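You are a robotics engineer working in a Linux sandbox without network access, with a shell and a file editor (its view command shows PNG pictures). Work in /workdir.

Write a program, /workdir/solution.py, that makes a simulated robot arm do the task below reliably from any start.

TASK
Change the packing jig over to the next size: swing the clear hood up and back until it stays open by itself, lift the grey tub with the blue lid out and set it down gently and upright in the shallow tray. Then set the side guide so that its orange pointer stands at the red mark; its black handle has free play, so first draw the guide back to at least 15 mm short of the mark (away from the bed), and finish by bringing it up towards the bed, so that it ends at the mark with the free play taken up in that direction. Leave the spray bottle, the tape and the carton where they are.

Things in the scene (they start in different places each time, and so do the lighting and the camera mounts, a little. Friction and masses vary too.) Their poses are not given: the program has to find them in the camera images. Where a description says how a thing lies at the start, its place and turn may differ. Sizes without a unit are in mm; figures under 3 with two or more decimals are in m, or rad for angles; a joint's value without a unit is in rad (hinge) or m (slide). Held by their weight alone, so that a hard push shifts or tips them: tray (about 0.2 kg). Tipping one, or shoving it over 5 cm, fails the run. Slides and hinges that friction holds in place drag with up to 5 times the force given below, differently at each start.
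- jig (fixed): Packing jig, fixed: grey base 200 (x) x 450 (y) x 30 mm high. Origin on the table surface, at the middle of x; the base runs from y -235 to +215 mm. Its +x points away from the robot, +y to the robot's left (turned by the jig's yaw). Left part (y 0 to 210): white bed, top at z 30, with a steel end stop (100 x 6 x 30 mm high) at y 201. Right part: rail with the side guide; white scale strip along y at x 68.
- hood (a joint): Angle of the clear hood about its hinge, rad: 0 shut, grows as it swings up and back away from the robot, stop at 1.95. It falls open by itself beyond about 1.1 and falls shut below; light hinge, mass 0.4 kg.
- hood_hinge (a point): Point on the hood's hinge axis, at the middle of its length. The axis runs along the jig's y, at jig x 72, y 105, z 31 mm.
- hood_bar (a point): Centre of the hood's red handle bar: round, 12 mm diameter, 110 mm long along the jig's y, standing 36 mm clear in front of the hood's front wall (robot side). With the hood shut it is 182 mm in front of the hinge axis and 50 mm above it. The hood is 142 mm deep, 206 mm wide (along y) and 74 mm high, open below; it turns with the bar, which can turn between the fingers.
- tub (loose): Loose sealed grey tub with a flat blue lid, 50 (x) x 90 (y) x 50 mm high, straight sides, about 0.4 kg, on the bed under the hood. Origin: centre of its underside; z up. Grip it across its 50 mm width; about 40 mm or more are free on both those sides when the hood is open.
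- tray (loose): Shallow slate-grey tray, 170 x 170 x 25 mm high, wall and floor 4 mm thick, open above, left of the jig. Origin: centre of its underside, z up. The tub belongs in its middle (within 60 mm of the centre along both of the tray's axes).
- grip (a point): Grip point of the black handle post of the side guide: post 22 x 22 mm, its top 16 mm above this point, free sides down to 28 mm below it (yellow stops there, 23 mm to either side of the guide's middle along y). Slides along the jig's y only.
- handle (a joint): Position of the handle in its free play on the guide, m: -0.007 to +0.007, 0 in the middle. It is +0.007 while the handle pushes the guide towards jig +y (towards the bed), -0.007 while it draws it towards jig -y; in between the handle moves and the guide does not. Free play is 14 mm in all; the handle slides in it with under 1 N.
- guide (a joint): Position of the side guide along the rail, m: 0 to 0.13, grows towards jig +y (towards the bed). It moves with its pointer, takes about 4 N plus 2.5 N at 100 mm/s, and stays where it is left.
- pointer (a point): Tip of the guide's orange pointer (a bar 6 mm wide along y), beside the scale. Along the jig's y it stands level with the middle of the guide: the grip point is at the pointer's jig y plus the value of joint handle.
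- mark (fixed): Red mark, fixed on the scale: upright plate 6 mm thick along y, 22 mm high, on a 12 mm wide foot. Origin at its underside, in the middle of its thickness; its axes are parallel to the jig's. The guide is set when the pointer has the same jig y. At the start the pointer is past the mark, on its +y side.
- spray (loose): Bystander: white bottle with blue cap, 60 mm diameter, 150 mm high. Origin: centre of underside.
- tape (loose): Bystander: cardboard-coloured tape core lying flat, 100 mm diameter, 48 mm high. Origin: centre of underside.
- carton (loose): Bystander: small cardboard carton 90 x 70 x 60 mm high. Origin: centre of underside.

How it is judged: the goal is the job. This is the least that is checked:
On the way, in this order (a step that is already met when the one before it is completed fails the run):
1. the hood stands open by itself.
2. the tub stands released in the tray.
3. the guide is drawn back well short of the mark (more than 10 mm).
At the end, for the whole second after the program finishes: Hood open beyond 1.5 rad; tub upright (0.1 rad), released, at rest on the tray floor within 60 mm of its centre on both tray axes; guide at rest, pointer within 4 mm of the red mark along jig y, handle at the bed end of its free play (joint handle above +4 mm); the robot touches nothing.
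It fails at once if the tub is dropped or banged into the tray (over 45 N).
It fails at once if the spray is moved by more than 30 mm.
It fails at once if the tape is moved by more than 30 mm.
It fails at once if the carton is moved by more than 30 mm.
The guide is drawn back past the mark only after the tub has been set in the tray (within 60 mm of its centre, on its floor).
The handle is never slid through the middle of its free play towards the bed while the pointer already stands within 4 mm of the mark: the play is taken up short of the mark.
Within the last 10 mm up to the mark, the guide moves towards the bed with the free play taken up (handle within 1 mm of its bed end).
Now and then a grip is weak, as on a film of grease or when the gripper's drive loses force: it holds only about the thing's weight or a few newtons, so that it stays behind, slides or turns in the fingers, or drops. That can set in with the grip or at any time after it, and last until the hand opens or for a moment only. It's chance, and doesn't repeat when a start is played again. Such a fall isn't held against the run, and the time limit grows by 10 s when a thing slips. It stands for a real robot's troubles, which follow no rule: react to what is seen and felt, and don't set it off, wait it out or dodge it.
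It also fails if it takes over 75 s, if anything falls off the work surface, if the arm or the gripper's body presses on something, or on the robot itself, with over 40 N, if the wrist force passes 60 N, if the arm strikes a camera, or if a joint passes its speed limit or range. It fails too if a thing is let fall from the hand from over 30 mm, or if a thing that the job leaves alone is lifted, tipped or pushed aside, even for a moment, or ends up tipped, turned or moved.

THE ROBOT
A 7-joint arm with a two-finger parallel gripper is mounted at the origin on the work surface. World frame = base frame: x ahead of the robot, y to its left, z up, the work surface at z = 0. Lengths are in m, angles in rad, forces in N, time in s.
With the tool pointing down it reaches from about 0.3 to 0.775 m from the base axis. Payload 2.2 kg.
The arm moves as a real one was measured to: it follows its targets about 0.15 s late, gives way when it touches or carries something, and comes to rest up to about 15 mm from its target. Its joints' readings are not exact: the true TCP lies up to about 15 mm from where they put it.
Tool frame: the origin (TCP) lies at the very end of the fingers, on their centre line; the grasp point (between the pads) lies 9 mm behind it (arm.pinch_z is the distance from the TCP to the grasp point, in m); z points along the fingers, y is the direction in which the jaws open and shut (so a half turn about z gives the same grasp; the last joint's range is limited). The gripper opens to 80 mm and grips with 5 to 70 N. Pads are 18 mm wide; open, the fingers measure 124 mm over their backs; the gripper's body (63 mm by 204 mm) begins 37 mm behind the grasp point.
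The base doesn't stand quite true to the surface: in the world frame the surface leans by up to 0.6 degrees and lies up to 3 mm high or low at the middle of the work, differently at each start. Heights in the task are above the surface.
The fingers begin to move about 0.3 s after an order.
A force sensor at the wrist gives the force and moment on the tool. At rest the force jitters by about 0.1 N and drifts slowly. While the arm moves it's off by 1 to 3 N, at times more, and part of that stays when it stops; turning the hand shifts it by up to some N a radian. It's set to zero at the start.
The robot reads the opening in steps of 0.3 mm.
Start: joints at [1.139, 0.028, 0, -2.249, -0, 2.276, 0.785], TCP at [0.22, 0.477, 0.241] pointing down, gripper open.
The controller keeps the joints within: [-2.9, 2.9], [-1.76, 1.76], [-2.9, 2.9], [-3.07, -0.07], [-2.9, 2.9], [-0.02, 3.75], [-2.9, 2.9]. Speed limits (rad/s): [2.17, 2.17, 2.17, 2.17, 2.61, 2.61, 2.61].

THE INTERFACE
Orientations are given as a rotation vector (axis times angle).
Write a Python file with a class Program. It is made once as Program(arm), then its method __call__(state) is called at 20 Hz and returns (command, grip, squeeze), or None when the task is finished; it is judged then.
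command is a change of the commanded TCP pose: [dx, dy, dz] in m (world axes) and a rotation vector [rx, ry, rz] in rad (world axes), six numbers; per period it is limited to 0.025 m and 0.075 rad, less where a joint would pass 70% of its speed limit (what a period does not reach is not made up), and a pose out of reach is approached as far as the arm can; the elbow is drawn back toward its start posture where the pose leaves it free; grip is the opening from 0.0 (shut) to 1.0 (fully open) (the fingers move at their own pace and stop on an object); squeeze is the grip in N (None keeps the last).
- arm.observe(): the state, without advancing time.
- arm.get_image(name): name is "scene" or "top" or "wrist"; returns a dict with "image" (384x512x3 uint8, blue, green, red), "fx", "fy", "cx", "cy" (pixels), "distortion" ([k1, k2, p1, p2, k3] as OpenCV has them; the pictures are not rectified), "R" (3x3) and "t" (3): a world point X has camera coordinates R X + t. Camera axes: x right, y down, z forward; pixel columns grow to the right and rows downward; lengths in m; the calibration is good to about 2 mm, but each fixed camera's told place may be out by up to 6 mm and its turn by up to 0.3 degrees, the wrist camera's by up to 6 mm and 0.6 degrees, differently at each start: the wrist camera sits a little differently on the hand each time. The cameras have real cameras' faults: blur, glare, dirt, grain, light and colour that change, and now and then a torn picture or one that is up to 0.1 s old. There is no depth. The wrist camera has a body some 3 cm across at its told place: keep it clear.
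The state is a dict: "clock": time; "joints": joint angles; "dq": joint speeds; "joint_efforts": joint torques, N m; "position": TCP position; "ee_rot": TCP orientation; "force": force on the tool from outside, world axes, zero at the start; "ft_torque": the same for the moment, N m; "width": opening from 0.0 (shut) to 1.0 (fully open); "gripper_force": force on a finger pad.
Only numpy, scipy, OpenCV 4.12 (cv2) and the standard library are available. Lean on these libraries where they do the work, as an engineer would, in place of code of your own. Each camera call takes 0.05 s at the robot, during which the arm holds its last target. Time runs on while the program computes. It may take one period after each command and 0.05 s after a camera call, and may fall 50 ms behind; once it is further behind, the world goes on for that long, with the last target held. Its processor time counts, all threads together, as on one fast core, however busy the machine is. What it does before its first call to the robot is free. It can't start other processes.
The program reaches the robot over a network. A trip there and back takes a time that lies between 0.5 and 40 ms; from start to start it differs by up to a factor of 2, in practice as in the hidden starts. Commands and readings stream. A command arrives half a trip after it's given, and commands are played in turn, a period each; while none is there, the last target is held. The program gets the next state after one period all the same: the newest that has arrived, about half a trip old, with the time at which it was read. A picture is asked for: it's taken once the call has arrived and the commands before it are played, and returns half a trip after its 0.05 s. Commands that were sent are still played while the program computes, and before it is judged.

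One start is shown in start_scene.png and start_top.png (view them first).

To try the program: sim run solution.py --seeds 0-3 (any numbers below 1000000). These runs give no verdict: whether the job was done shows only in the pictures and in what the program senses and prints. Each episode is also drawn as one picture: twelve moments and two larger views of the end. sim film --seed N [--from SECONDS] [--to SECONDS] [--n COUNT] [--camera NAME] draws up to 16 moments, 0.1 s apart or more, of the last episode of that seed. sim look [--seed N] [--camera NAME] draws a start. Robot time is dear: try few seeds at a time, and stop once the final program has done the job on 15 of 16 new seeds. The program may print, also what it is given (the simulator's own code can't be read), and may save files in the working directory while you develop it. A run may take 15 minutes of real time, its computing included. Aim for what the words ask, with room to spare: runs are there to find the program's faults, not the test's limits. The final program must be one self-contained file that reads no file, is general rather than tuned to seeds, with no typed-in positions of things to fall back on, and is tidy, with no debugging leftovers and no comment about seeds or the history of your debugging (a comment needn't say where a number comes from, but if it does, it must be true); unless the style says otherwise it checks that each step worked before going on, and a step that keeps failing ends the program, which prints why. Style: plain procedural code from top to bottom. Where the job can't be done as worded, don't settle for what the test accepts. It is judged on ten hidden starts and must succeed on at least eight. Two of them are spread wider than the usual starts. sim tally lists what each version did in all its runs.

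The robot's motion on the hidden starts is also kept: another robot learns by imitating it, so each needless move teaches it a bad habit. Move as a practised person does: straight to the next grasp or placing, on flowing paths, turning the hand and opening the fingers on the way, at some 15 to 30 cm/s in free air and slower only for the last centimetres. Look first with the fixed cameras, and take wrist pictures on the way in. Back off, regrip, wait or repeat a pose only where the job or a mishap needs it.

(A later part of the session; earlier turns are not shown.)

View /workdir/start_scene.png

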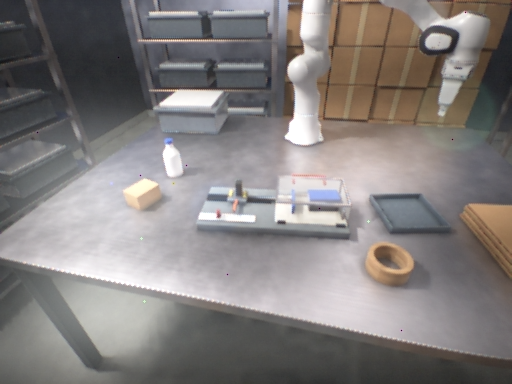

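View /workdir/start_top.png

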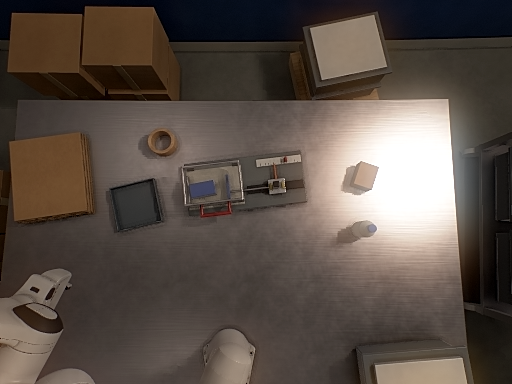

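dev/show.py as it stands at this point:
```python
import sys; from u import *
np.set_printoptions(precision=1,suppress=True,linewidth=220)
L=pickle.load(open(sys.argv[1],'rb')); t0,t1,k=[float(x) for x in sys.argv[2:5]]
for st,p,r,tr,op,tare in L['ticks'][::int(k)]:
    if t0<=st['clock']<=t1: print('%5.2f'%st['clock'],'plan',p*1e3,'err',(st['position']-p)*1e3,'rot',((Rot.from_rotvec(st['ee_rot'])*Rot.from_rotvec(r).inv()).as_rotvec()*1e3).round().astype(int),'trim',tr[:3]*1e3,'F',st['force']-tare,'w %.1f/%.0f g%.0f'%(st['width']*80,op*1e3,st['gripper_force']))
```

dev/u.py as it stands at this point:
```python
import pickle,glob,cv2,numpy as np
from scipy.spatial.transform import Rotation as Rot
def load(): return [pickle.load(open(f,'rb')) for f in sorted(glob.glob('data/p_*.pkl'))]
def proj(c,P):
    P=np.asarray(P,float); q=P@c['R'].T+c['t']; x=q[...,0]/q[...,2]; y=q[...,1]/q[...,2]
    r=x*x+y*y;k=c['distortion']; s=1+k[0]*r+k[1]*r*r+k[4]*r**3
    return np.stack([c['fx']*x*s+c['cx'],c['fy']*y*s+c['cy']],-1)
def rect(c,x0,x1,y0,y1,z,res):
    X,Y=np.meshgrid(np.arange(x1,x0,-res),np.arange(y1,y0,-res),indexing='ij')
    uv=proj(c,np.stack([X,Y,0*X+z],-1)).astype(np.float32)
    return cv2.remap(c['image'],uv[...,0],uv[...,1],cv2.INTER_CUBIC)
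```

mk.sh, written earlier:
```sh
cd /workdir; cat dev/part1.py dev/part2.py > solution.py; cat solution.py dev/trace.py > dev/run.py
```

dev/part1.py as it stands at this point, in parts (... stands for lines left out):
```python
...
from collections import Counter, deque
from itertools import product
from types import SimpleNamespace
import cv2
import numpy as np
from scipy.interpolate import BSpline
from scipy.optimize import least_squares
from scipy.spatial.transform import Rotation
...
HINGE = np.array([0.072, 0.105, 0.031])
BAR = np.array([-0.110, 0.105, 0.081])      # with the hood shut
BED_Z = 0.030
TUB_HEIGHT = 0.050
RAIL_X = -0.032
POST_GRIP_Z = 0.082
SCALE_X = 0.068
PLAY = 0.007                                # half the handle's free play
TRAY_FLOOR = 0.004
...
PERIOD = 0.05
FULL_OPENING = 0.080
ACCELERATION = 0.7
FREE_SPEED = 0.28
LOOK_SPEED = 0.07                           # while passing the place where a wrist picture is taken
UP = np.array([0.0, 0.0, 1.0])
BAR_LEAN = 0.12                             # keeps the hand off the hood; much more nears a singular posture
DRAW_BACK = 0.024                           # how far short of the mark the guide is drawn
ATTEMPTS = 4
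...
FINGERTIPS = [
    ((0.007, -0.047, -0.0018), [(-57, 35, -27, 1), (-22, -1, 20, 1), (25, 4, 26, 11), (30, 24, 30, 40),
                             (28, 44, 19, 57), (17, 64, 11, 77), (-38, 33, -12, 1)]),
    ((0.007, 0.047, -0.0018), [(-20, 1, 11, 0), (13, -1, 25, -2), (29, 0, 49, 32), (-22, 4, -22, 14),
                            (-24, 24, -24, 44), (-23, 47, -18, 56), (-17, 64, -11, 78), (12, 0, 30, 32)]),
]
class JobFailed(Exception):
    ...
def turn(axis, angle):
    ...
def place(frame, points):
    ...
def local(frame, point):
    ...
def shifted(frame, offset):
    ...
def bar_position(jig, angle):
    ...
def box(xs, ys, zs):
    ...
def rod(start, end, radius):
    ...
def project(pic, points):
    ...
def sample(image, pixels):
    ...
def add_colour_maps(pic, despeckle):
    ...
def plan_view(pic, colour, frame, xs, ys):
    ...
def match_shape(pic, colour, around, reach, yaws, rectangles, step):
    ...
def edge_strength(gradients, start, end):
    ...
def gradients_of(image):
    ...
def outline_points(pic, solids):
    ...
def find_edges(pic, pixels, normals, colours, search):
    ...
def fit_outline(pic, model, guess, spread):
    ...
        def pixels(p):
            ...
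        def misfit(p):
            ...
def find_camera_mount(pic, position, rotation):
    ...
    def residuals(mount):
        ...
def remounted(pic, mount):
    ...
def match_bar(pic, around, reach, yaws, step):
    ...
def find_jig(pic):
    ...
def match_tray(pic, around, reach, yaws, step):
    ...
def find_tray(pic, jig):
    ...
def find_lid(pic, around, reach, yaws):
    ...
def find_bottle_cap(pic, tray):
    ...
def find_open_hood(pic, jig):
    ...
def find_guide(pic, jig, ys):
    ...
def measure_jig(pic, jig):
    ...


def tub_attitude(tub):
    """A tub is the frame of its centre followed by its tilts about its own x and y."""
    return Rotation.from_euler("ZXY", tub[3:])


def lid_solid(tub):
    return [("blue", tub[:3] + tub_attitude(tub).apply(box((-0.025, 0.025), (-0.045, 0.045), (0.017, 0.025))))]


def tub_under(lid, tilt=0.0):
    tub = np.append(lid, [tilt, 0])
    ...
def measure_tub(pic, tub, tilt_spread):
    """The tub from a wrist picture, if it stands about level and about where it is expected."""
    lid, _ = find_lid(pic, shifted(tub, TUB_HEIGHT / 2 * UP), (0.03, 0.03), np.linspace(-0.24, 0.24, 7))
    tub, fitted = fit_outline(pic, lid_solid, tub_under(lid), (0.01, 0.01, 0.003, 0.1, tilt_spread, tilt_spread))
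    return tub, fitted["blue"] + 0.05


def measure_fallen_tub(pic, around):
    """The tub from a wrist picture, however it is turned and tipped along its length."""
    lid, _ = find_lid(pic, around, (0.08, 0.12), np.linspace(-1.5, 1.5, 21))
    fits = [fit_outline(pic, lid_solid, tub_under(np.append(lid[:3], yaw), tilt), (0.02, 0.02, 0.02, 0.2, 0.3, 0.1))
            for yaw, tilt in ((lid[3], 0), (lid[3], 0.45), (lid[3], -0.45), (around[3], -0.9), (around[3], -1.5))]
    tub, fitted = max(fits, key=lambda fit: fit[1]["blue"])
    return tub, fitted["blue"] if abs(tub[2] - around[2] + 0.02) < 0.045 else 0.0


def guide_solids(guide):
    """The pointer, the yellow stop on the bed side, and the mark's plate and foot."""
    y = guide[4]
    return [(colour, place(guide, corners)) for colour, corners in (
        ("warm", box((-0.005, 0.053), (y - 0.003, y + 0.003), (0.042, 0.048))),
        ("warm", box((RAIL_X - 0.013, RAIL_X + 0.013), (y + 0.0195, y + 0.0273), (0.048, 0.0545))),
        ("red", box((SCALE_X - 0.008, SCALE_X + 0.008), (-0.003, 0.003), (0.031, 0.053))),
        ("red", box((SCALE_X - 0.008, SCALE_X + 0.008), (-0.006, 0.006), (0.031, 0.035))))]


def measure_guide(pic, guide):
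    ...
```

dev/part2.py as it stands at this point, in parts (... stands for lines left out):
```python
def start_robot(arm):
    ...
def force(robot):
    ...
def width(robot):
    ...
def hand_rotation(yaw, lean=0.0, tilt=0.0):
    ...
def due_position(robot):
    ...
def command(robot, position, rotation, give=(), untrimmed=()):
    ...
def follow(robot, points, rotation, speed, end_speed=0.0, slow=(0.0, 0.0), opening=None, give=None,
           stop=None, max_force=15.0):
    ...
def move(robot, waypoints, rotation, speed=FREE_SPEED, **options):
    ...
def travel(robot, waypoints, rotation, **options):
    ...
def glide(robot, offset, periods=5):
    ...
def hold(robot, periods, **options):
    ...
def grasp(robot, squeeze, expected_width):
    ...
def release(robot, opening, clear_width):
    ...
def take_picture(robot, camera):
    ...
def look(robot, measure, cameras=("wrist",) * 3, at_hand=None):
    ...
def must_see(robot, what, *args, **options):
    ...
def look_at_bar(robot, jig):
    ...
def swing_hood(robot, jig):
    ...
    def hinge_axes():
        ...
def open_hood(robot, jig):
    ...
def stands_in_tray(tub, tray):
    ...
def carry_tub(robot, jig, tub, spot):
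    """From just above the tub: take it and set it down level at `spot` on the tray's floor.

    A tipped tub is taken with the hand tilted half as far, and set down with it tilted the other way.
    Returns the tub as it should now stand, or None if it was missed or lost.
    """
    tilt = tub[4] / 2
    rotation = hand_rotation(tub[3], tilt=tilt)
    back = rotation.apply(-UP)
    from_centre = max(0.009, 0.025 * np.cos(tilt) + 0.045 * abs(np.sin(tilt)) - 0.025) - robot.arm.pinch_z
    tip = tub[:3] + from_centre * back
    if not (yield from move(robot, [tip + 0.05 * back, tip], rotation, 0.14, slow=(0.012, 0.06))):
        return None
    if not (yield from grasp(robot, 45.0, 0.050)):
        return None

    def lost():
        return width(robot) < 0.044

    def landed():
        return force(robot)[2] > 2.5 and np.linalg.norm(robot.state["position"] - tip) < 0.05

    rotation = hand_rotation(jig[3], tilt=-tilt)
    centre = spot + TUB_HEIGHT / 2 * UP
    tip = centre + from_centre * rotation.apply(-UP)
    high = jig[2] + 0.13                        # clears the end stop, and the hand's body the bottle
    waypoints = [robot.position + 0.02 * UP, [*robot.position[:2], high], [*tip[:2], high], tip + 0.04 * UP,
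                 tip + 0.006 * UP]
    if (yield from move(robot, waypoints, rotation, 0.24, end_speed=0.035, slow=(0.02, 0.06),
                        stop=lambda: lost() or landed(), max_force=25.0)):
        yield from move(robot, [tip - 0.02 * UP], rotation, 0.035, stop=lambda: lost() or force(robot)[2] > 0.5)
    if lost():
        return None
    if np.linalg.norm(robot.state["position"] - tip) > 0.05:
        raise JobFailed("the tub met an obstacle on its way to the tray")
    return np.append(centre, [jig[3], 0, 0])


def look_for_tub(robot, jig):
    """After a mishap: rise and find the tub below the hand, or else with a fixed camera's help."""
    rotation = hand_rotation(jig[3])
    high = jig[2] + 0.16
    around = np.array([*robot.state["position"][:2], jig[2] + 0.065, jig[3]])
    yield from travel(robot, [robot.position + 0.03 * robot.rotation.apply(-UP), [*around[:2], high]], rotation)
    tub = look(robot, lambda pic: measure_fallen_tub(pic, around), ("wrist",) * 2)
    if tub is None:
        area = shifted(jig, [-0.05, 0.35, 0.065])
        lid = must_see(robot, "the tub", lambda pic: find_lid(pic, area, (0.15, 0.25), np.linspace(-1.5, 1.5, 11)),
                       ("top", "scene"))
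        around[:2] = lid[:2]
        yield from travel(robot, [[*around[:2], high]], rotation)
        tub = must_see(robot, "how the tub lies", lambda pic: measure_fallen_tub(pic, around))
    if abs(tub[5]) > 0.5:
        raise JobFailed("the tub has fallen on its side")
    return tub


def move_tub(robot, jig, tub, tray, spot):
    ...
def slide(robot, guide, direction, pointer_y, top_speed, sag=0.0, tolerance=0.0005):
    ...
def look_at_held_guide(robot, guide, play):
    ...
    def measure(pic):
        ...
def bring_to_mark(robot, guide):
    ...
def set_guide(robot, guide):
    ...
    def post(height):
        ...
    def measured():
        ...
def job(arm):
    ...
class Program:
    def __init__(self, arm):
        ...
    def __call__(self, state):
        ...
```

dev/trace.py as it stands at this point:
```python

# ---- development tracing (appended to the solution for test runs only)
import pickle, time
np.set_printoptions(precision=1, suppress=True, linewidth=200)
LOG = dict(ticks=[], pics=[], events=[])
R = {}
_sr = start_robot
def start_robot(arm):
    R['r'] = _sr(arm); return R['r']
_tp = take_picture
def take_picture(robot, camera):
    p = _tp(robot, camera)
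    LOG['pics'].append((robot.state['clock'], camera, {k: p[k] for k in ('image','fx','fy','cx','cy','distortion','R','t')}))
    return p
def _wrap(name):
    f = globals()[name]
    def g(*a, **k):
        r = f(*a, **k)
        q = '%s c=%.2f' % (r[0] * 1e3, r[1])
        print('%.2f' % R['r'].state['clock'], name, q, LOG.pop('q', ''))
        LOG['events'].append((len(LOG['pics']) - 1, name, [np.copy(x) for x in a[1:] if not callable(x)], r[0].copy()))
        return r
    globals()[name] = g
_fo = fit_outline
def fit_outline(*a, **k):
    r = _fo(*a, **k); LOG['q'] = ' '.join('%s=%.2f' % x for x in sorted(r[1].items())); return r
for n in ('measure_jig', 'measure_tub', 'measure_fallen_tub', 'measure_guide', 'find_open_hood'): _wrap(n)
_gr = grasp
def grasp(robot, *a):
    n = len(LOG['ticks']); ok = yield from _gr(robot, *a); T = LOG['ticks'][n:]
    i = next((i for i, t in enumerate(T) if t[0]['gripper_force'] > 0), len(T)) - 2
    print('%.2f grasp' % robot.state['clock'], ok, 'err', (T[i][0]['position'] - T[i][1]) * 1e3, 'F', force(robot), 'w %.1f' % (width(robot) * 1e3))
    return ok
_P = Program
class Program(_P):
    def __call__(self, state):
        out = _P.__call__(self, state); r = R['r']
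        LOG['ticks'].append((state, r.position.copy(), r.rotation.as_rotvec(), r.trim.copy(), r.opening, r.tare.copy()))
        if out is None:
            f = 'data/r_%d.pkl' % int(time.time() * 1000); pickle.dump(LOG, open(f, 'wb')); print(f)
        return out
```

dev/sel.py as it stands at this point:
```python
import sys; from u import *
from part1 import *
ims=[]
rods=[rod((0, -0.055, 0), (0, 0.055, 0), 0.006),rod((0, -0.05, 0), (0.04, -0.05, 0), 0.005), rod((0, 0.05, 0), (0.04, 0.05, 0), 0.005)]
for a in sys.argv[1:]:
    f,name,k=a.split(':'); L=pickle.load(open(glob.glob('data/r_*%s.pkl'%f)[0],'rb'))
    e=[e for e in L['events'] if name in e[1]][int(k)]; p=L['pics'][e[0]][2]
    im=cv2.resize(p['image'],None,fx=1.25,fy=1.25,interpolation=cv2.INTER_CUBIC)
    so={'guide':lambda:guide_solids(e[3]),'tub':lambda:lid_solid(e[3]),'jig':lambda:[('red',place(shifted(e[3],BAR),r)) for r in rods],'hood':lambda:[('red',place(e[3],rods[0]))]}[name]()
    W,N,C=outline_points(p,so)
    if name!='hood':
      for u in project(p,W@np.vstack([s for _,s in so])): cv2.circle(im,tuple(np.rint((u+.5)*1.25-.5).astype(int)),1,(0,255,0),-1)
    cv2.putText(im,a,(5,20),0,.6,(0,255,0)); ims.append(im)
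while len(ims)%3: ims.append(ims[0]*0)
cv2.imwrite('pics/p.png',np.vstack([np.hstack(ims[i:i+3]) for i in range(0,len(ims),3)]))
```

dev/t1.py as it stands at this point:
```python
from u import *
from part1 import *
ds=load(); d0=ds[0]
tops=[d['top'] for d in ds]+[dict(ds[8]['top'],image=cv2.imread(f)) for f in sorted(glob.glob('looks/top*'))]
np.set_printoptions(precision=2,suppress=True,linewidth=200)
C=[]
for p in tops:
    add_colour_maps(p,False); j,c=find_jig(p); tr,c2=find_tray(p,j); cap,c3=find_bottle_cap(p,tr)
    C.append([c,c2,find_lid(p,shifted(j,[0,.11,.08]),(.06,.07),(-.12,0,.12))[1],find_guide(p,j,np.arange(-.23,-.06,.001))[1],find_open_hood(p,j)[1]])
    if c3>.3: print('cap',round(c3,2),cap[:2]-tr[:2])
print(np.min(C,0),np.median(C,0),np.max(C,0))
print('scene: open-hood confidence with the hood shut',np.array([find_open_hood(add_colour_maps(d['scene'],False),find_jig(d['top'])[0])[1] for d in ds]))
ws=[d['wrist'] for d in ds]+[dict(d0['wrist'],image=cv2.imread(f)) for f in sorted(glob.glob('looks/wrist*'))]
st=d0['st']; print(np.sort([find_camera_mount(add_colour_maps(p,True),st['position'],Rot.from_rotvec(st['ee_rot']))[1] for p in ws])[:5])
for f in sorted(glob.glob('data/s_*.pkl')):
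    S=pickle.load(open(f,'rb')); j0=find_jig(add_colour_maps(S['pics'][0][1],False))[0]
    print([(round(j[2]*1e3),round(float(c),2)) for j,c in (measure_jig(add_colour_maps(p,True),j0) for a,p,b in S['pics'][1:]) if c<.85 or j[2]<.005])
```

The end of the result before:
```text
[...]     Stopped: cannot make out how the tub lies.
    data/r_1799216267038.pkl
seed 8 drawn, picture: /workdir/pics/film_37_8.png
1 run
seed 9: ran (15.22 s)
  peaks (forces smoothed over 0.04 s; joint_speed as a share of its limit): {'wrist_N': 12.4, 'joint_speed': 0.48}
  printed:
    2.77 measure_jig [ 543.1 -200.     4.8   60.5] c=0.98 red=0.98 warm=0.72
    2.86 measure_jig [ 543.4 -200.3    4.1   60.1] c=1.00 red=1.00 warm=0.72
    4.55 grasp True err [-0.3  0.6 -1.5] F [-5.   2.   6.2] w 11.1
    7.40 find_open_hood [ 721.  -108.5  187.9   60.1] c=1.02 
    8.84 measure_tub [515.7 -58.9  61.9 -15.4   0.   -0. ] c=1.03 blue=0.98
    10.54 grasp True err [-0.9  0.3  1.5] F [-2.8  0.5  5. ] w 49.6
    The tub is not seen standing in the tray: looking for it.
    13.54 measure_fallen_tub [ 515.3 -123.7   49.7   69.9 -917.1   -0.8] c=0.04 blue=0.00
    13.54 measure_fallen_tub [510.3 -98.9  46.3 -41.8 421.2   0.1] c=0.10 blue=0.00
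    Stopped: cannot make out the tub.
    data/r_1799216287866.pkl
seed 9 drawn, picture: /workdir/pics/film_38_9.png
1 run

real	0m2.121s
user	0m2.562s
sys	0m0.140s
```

```bash
cd /workdir; python3 dev/sel.py 237651:tub:1 267038:tub:1 267038:tub:2 267038:tub:5 267038:tub:6 267038:tub:8 287866:tub:1 287866:tub:2 237651:hood:3; python3 dev/show.py data/r_1799216267038.pkl 13 19.2 3
```

View /workdir/pics/p.png

View /workdir/pics/film_37_8.png

View /workdir/pics/film_38_9.png

```text
13.07 plan [518.3 173.3 162.6] err [7.9 1.4 5.5] rot [ 18 -34  -4] trim [ 1.  -1.   0.2] F [ 0.6 -0.3  0.6] w 80.1/80 g0
13.22 plan [517.2 174.4 155.1] err [ 5.9 -0.8 10.1] rot [ 73 -22  -8] trim [ 0.3 -1.2  0.1] F [ 0.2 -0.2 -0.3] w 80.1/80 g0
13.37 plan [516.5 173.9 147.4] err [ 3.7 -0.7 13.2] rot [155  -9  -5] trim [ 0.2 -1.   0.1] F [ 0.1 -0.9  0.3] w 80.1/80 g0
13.52 plan [516.2 172.  140. ] err [-0.7  4.1 11.6] rot [222   0  -5] trim [ 0.2 -0.8  0. ] F [ 1.4 -1.3  0.1] w 80.1/80 g0
13.67 plan [516.2 168.9 132.9] err [-6.1  8.3  9.4] rot [262  10  -6] trim [ 0.2 -0.7  0. ] F [ 0.3 -0.1 -0.2] w 80.1/80 g0
13.82 plan [516.4 165.  126.2] err [-8.2 10.4  8.8] rot [272  17  -8] trim [ 0.2 -0.5  0. ] F [0.9 0.2 0.5] w 80.1/80 g0
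13.97 plan [516.8 160.5 120. ] err [-9.2 11.2  7.3] rot [251  21  -9] trim [ 0.2 -0.4  0. ] F [0.2 0.1 0.6] w 80.1/80 g0
14.12 plan [517.3 155.6 114.1] err [-9.3 11.5  5.3] rot [198  21  -8] trim [ 0.2 -0.4  0.1] F [-0.1  0.9  0.2] w 80.1/80 g0
14.27 plan [518.  150.4 108.4] err [-8.2 11.6  3.5] rot [115  14  -3] trim [ 0.3 -0.4  0.2] F [0.4 0.7 0.1] w 80.1/80 g0
14.42 plan [518.5 146.2 104.4] err [-6.1 10.3  1. ] rot [50  8  1] trim [ 0.9 -0.8  0.8] F [ 0.3  0.6 -0.4] w 80.1/80 g0
14.57 plan [518.5 146.2 104.4] err [-3.2  3.5 -3.4] rot [28  6  0] trim [ 1.5 -1.2  1.6] F [-0.1  0.6 -0.2] w 80.1/0 g0
14.72 plan [518.5 146.2 104.4] err [-1.2  0.8 -3. ] rot [24  3 -2] trim [ 2.  -1.4  2.6] F [0.3 0.8 0.4] w 80.1/0 g0
14.87 plan [518.5 146.2 104.4] err [-0.4  1.2 -1.8] rot [21  0 -1] trim [ 2.1 -1.8  3.3] F [0. 0. 0.] w 79.5/0 g0
15.02 plan [518.5 146.2 104.4] err [-0.   0.7 -0.9] rot [18 -3  0] trim [ 2.2 -2.1  3.7] F [-0.  -0.1  0.5] w 67.7/0 g0
15.17 plan [518.5 146.2 104.4] err [0.3 0.4 0. ] rot [14 -5  0] trim [ 2.2 -2.2  3.9] F [1.7 0.7 1. ] w 52.8/0 g1
15.32 plan [518.5 146.2 107.9] err [ 0.8  0.4 -3.1] rot [10 -6  1] trim [ 2.  -2.4  3.7] F [0.7 0.6 0.5] w 49.3/0 g45
15.47 plan [518.5 146.2 123.6] err [  0.8   0.5 -18.5] rot [-14  -9   3] trim [ 1.9 -2.5  3.6] F [ 0.4  0.5 -1.6] w 49.3/0 g45
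15.62 plan [518.6 148.  131.3] err [  1.7  -1.8 -24. ] rot [-42 -14   1] trim [ 1.7 -2.3  3.7] F [-0.3  0.2 -4.1] w 49.3/0 g45
15.77 plan [519.7 163.  133.5] err [  5.3 -16.3 -14.9] rot [-90 -35  -2] trim [ 1.4 -2.1  3.8] F [ 1.2 -1.2 -3.9] w 49.3/0 g45
15.92 plan [520.9 180.4 134.5] err [  4.9 -28.2  -5.6] rot [-154  -46   -5] trim [ 1.  -1.8  3.2] F [ 1.  -1.1 -2.3] w 49.3/0 g45
16.07 plan [522.1 197.8 135. ] err [ -0.1 -30.5  -2.5] rot [-215  -43  -10] trim [ 0.8 -1.4  2.6] F [-0.5 -0.9 -2.9] w 49.3/0 g45
16.22 plan [523.4 215.3 135.4] err [ -1.9 -29.6  -2.3] rot [-264  -42   -8] trim [ 0.6 -1.1  2.1] F [-0.2 -3.  -1.4] w 49.0/0 g45
16.37 plan [524.6 232.7 135.5] err [ -0.4 -32.7  -2. ] rot [-298  -38  -10] trim [ 0.5 -0.9  1.7] F [ 1.3 -0.3 -2.9] w 49.0/0 g45
16.52 plan [525.8 250.1 135.6] err [  1.9 -28.4  -3.6] rot [-305  -37  -10] trim [ 0.4 -0.7  1.4] F [-0.2  0.4 -3.1] w 49.0/0 g45
16.67 plan [527.  267.6 135.6] err [  2.2 -27.6  -5.6] rot [-314  -30   -9] trim [ 0.3 -0.5  1.1] F [-0.4  0.1 -3.2] w 49.0/0 g45
16.82 plan [528.2 285.  135.2] err [  1.7 -28.1  -6.4] rot [-312  -23   -7] trim [ 0.2 -0.4  0.9] F [ 0.3 -0.2 -2.6] w 49.0/0 g45
16.97 plan [529.5 302.4 134.4] err [  0.5 -28.   -6. ] rot [-302  -16   -4] trim [ 0.2 -0.3  0.7] F [ 0.9  0.4 -3.2] w 49.0/0 g45
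17.12 plan [530.7 319.8 132.9] err [ -2.4 -28.6  -3.1] rot [-284  -12    1] trim [ 0.1 -0.3  0.6] F [ 0.2  0.3 -2.5] w 49.0/0 g45
17.27 plan [531.9 337.  130.4] err [ -5.4 -29.7   1.1] rot [-261   -9    5] trim [ 0.1 -0.2  0.5] F [ 0.3 -0.4 -1.9] w 49.0/0 g45
17.42 plan [533.1 353.9 126. ] err [ -8.8 -31.3   2.7] rot [-235   -9    7] trim [ 0.1 -0.1  0.4] F [ 1.2 -0.5 -2.4] w 49.0/0 g45
17.57 plan [534.1 368.2 116.5] err [-11.6 -30.    7.8] rot [-203   -7    8] trim [ 0.2 -0.1  0.4] F [-0.7 -0.4 -3.2] w 49.0/0 g45
17.72 plan [534.2 370.   99.9] err [-11.  -15.5  19.2] rot [-159   -4    9] trim [0.3 0.  0.4] F [ 0.2  0.4 -2.6] w 49.0/0 g45
17.87 plan [534.2 370.   82.5] err [-10.2  -5.7  24. ] rot [-111    0    9] trim [0.6 0.2 0.4] F [-0.6  1.9 -3.4] w 49.0/0 g45
18.02 plan [534.2 370.   69.1] err [-9.2 -6.6 17.8] rot [-74   5   8] trim [0.9 0.5 0.5] F [-0.3 -0.5 -3.7] w 49.0/0 g45
18.17 plan [534.2 370.   60.1] err [-7.4 -7.3  9.5] rot [-58   8   8] trim [1.3 0.8 0.8] F [ 0.5 -0.9 -3.8] w 49.0/0 g45
18.32 plan [534.2 370.   51.7] err [-6.2 -4.4  7.7] rot [-50   7   7] trim [2.1 1.5 1.5] F [-0.  -0.5 -3.7] w 49.0/0 g45
18.47 plan [534.2 370.   46.6] err [-5.3 -3.   6.4] rot [-47   6   6] trim [3.1 2.1 2.2] F [-0.1 -0.5 -3.4] w 49.0/0 g45
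18.62 plan [534.2 370.   44.9] err [-4.1 -2.3  4.1] rot [-41   3   6] trim [3.5 2.3 2.4] F [-0.2 -0.8 -0.4] w 49.3/80 g20
18.77 plan [534.2 370.   44.9] err [-3.  -1.5  3.9] rot [-33   1   5] trim [3.5 2.3 2.4] F [-1.7 -2.2  2.2] w 49.3/80 g20
18.92 plan [534.2 370.   44.9] err [-2.9 -1.5  3.7] rot [-25   0   5] trim [3.5 2.3 2.4] F [-1.2 -0.9  0.5] w 49.9/80 g1
19.07 plan [534.2 369.4  45.6] err [-2.1  0.   2.2] rot [-16   0   3] trim [3.6 2.3 2.1] F [-0.1 -0.3 -0.1] w 61.7/80 g0
```

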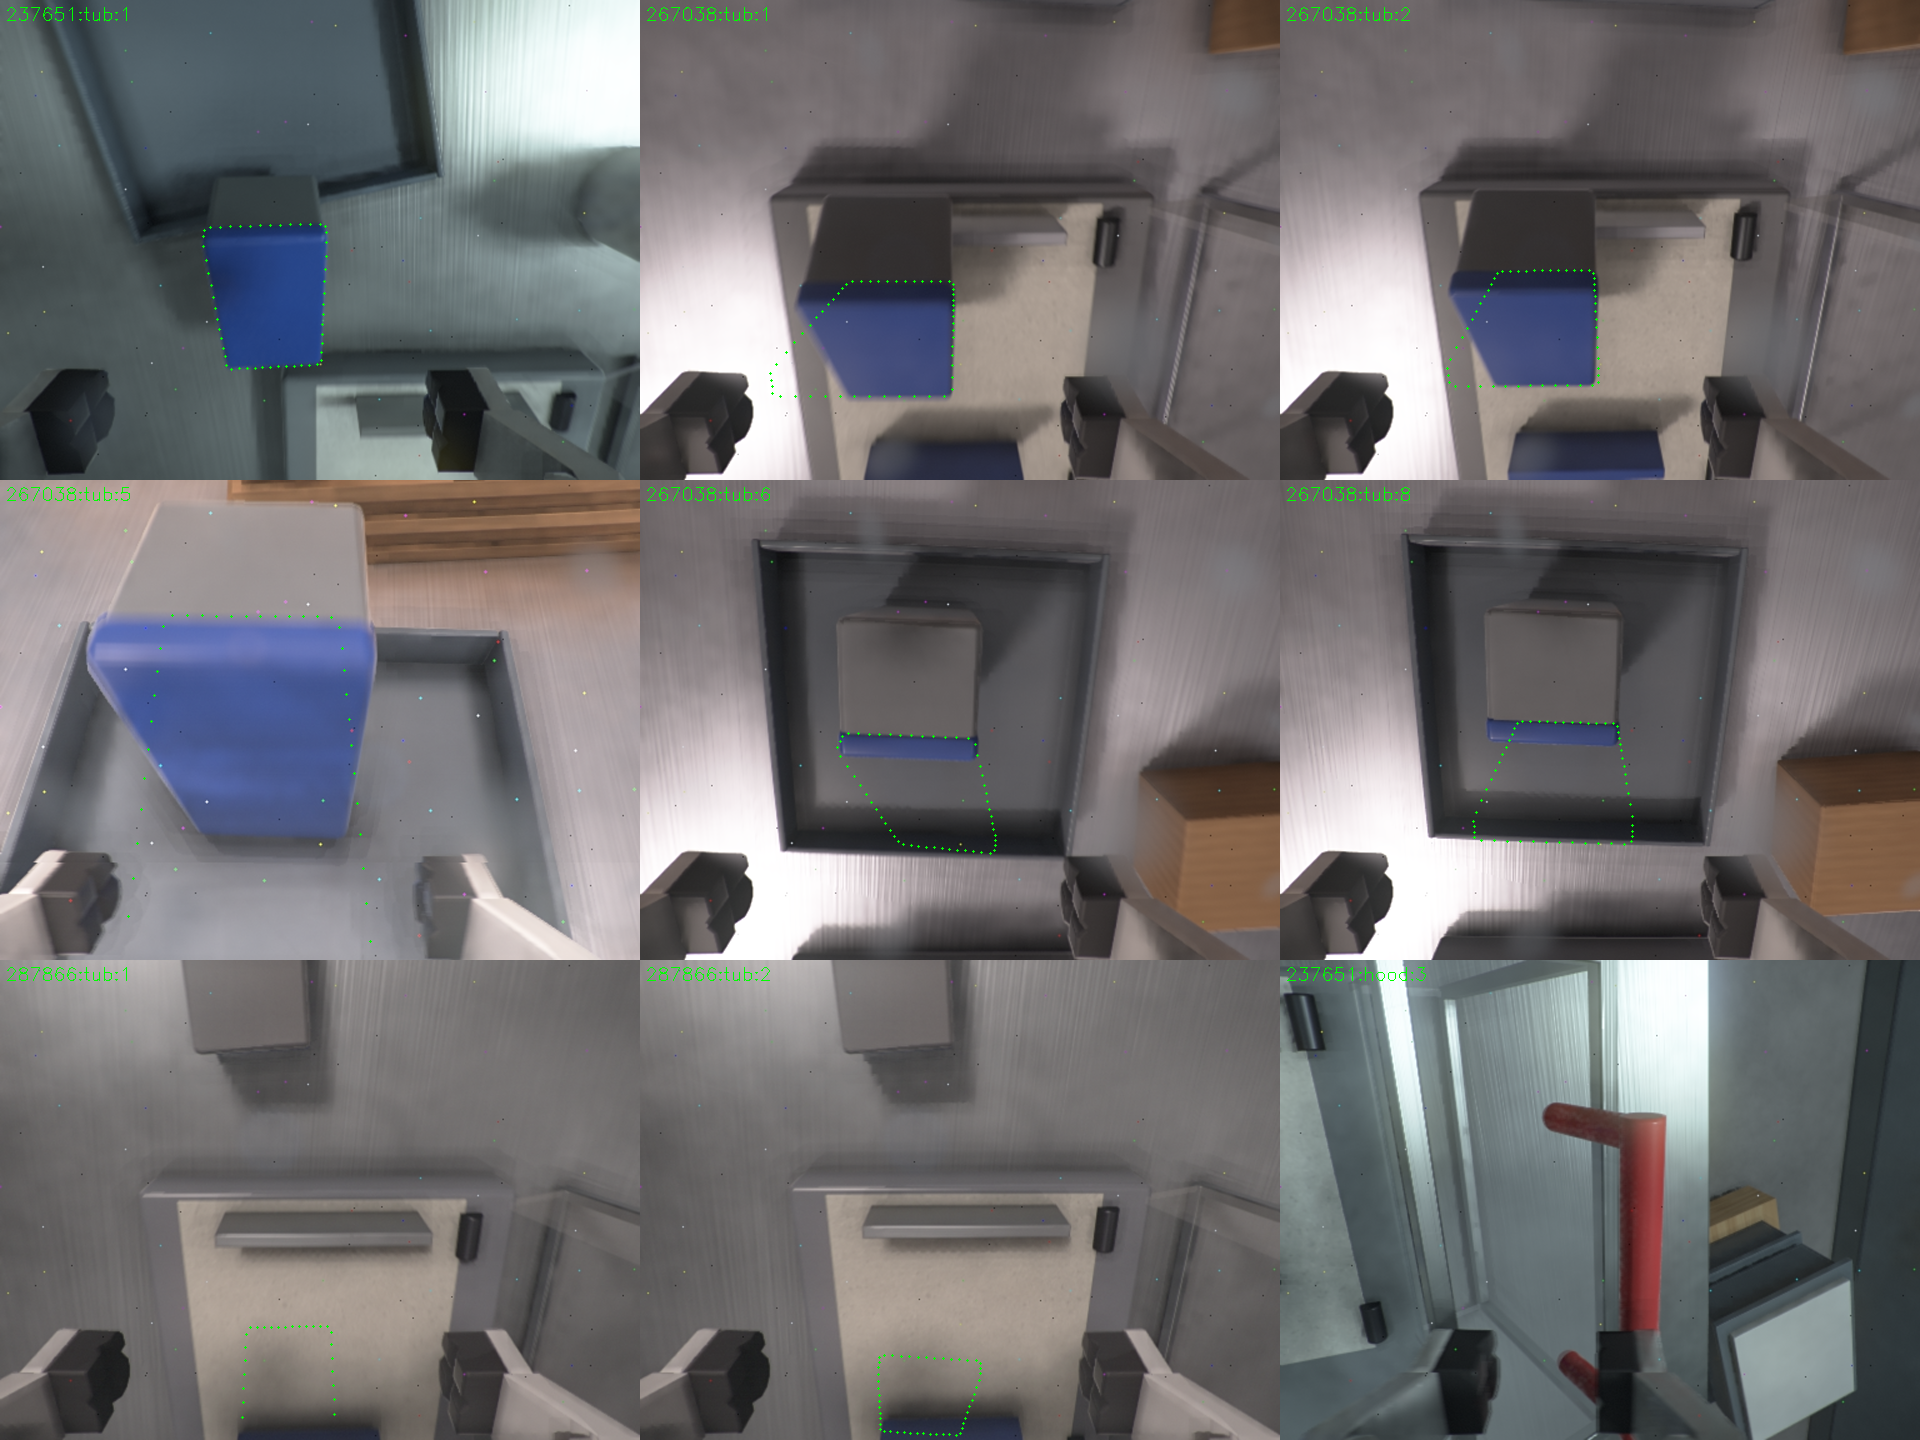

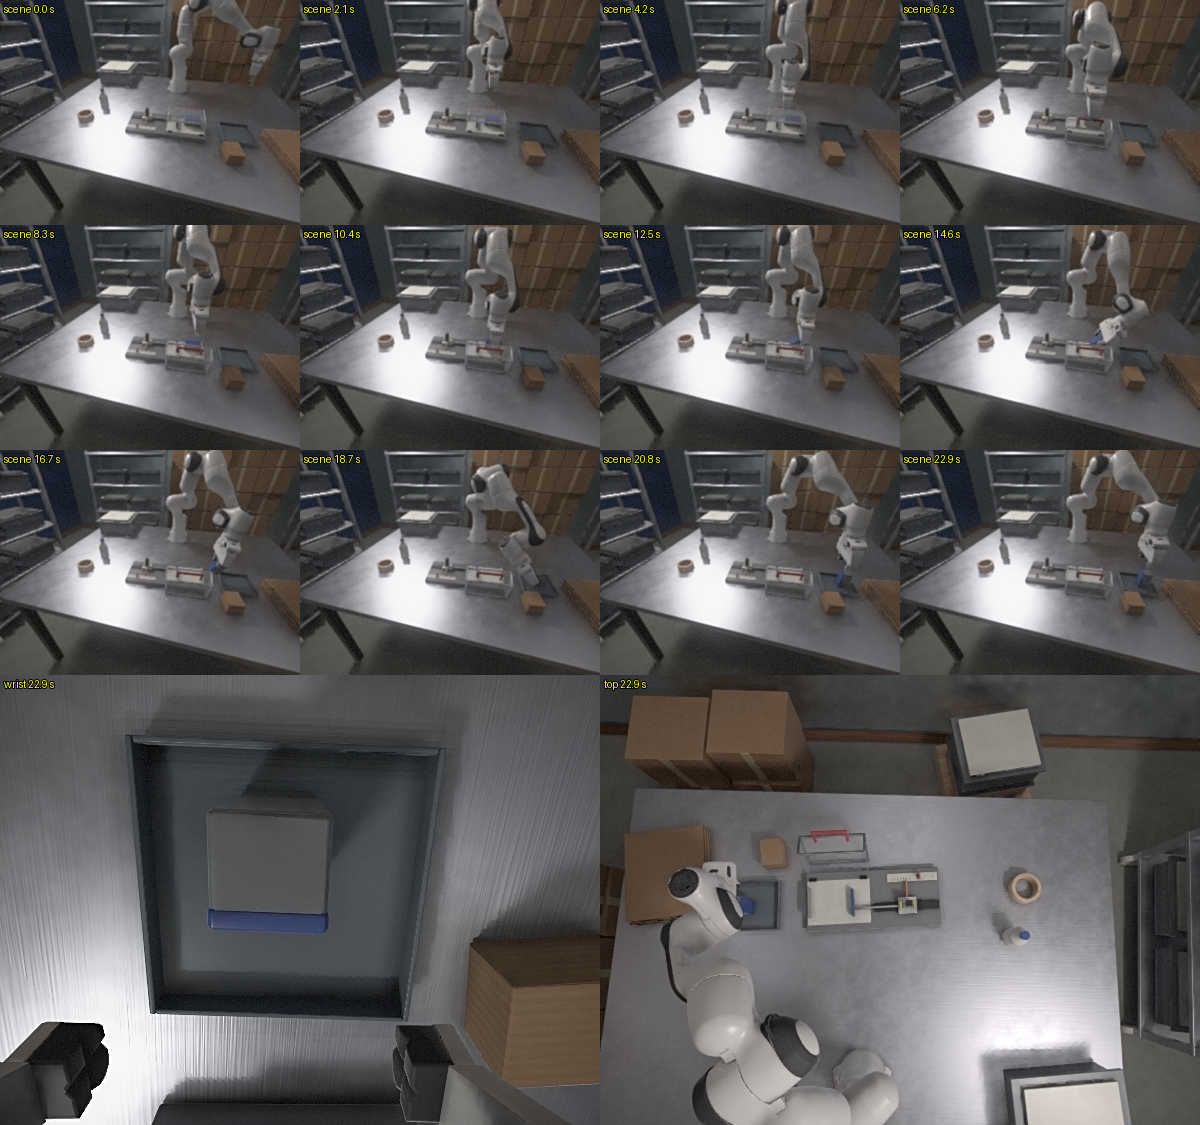

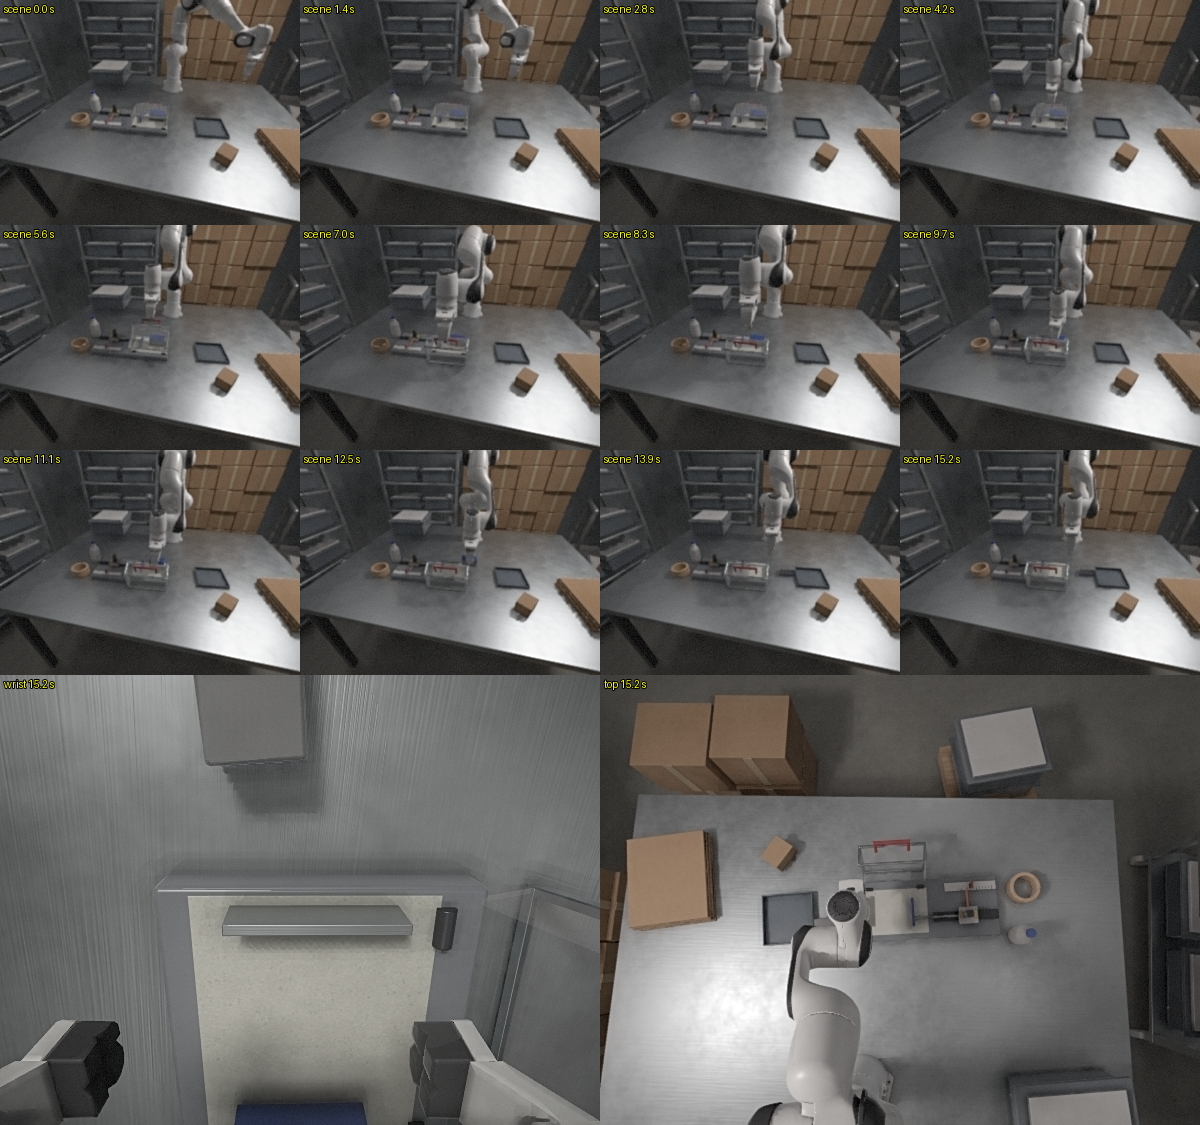

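```bash
cd /workdir; python3 - <<'E'
s=open('dev/part1.py').read()
old=s[s.index("def measure_fallen_tub"):s.index("def guide_solids")]
s=s.replace(old,'''def measure_fallen_tub(pic, jig, around):
    """The tub from a wrist picture, however it is turned and tipped along its length, on table or bed."""
    lid, _ = find_lid(pic, around, (0.08, 0.12), np.linspace(-1.5, 1.5, 21))
    steps = np.arange(-0.06, 0.0601, 0.002)
    blue = cv2.moments((plan_view(pic, "blue", lid, steps, steps) > 0.15).astype(np.uint8))
    if blue["m00"] < 100:
        return None, 0.0
    middle = place(lid, [steps[0] + 0.002 * blue[moment] / blue["m00"] for moment in ("m01", "m10")] + [0])
    eye = -pic["R"].T @ pic["t"]
    guesses = [tub_under(lid)]
    for yaw, tilt, ground in product((lid[3], jig[3]), (0, 0.4, -0.4, 0.8, -0.8, -1.5), (0, BED_Z)):
        height = jig[2] + ground + tub_half_height(tilt) + TUB_HEIGHT / 2 * np.cos(tilt)
        guesses.append(tub_under(np.append(eye + (middle - eye) * (height - eye[2]) / (middle - eye)[2], yaw), tilt))
    tub, fitted = max((fit_outline(pic, lid_solid, guess, (0.02, 0.02, 0.01, 0.2, 0.2, 0.05)) for guess in guesses),
                      key=lambda fit: fit[1]["blue"])
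    return tub, fitted["blue"] if fitted["blue"] > 0.65 else 0.0


''').replace('''def lid_solid(''','''def tub_half_height(tilt):
    return TUB_HEIGHT / 2 * np.cos(tilt) + 0.045 * abs(np.sin(tilt))


def lid_solid(''')
open('dev/part1.py','w').write(s)
s=open('dev/part2.py').read().replace("measure_fallen_tub(pic, around)","measure_fallen_tub(pic, jig, around)").replace("0.025 * np.cos(tilt) + 0.045 * abs(np.sin(tilt)) - 0.025","tub_half_height(tilt) - 0.025")
s=s.replace('''        lid = must_see(robot, "the tub", lambda pic: find_lid(pic, area, (0.15, 0.25), np.linspace(-1.5, 1.5, 11)),
                       ("top", "scene"))''','''        yaws = np.linspace(-1.5, 1.5, 11)
        lid = must_see(robot, "the tub's lid, so the tub may lie on it",
                       lambda pic: find_lid(pic, area, (0.15, 0.25), yaws), ("top", "scene"))''')
s=s.replace('''    if abs(tub[5]) > 0.5:
        raise JobFailed("the tub has fallen on its side")
''','''    if abs(tub[5]) > 0.4:
        raise JobFailed("the tub is tipped sideways")
''')
s=s.replace("""[*around[:2], high]], rotation)
    tub = look(""","""[*around[:2], high]], rotation)
    yield from hold(robot, 3)
    tub = look(""").replace("""[[*around[:2], high]], rotation)
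""","""[[*around[:2], high]], rotation)
        yield from hold(robot, 3)
""")
open('dev/part2.py','w').write(s)
s=open('dev/trace.py').read().replace("q = '%s c=%.2f' % (r[0] * 1e3, r[1])","if r[0] is None: return r\n        q = '%s c=%.2f' % (r[0] * 1e3, r[1])")
open('dev/trace.py','w').write(s)
E
sh dev/mk.sh; cat > dev/t7.py <<'E'
from u import *
from part1 import *
import time
np.set_printoptions(precision=0,suppress=True,linewidth=200)
for f in ('965750','237651','267038','287866'):
    L=pickle.load(open(glob.glob('data/r_*%s.pkl'%f)[0],'rb')); jig=[e for e in L['events'] if e[1]=='measure_jig'][-1][3]
    E=[(e[0],e[2][0]) for e in L['events'] if 'fallen' in e[1]]; e=[e for e in L['events'] if e[1]=='measure_tub'][0]
    for i,around in [(e[0],np.r_[e[3][:2]+[0.01,.02],jig[2]+.065,jig[3]])]+E:
        p=add_colour_maps(L['pics'][i][2],True); t=time.process_time(); r,c=measure_fallen_tub(p,jig,around); print(f,i,None if r is None else r*1e3,round(c,2),round(time.process_time()-t,2))
E
python3 dev/t7.py
```

```text
965750 5 [588.  58.  61.   8. -27.  -2.] 0.86 0.5
965750 9 [565. 390.  39.  -2.  22.  10.] 0.98 0.48
237651 10 [ 630.  126.   67. -120.   18.  -24.] 0.98 0.5
237651 11 [543. 276.  53. -95. 358.  47.] 1.0 0.49
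267038 5 [536. 128.  62.  15.  -8.  -6.] 1.0 0.48
267038 6 [519. 159.  80.  57. 560. -14.] 1.0 0.49
267038 7 [519. 159.  81.  54. 557. -11.] 1.0 0.49
267038 11 [ 530.  419.  103.   98. 1028.  -66.] 0.0 0.46
267038 12 [ 532.  390.   53.   20. 1145.   -5.] 0.0 0.38
267038 14 [  533.   355.    66.    57. -1895.    37.] 0.95 0.34
267038 15 [ 532.  394.   53.   56. 1234.  -35.] 0.95 0.32
267038 16 [  533.   354.    67.    58. -1922.    37.] 1.0 0.3
287866 5 [516. -59.  62. -15.   7. -10.] 0.98 0.36
287866 6 [ 511. -110.   44.   56.   -1.   -0.] 0.0 0.09
287866 7 [ 511. -110.   44.  -39.    6.   -0.] 0.0 0.14
```

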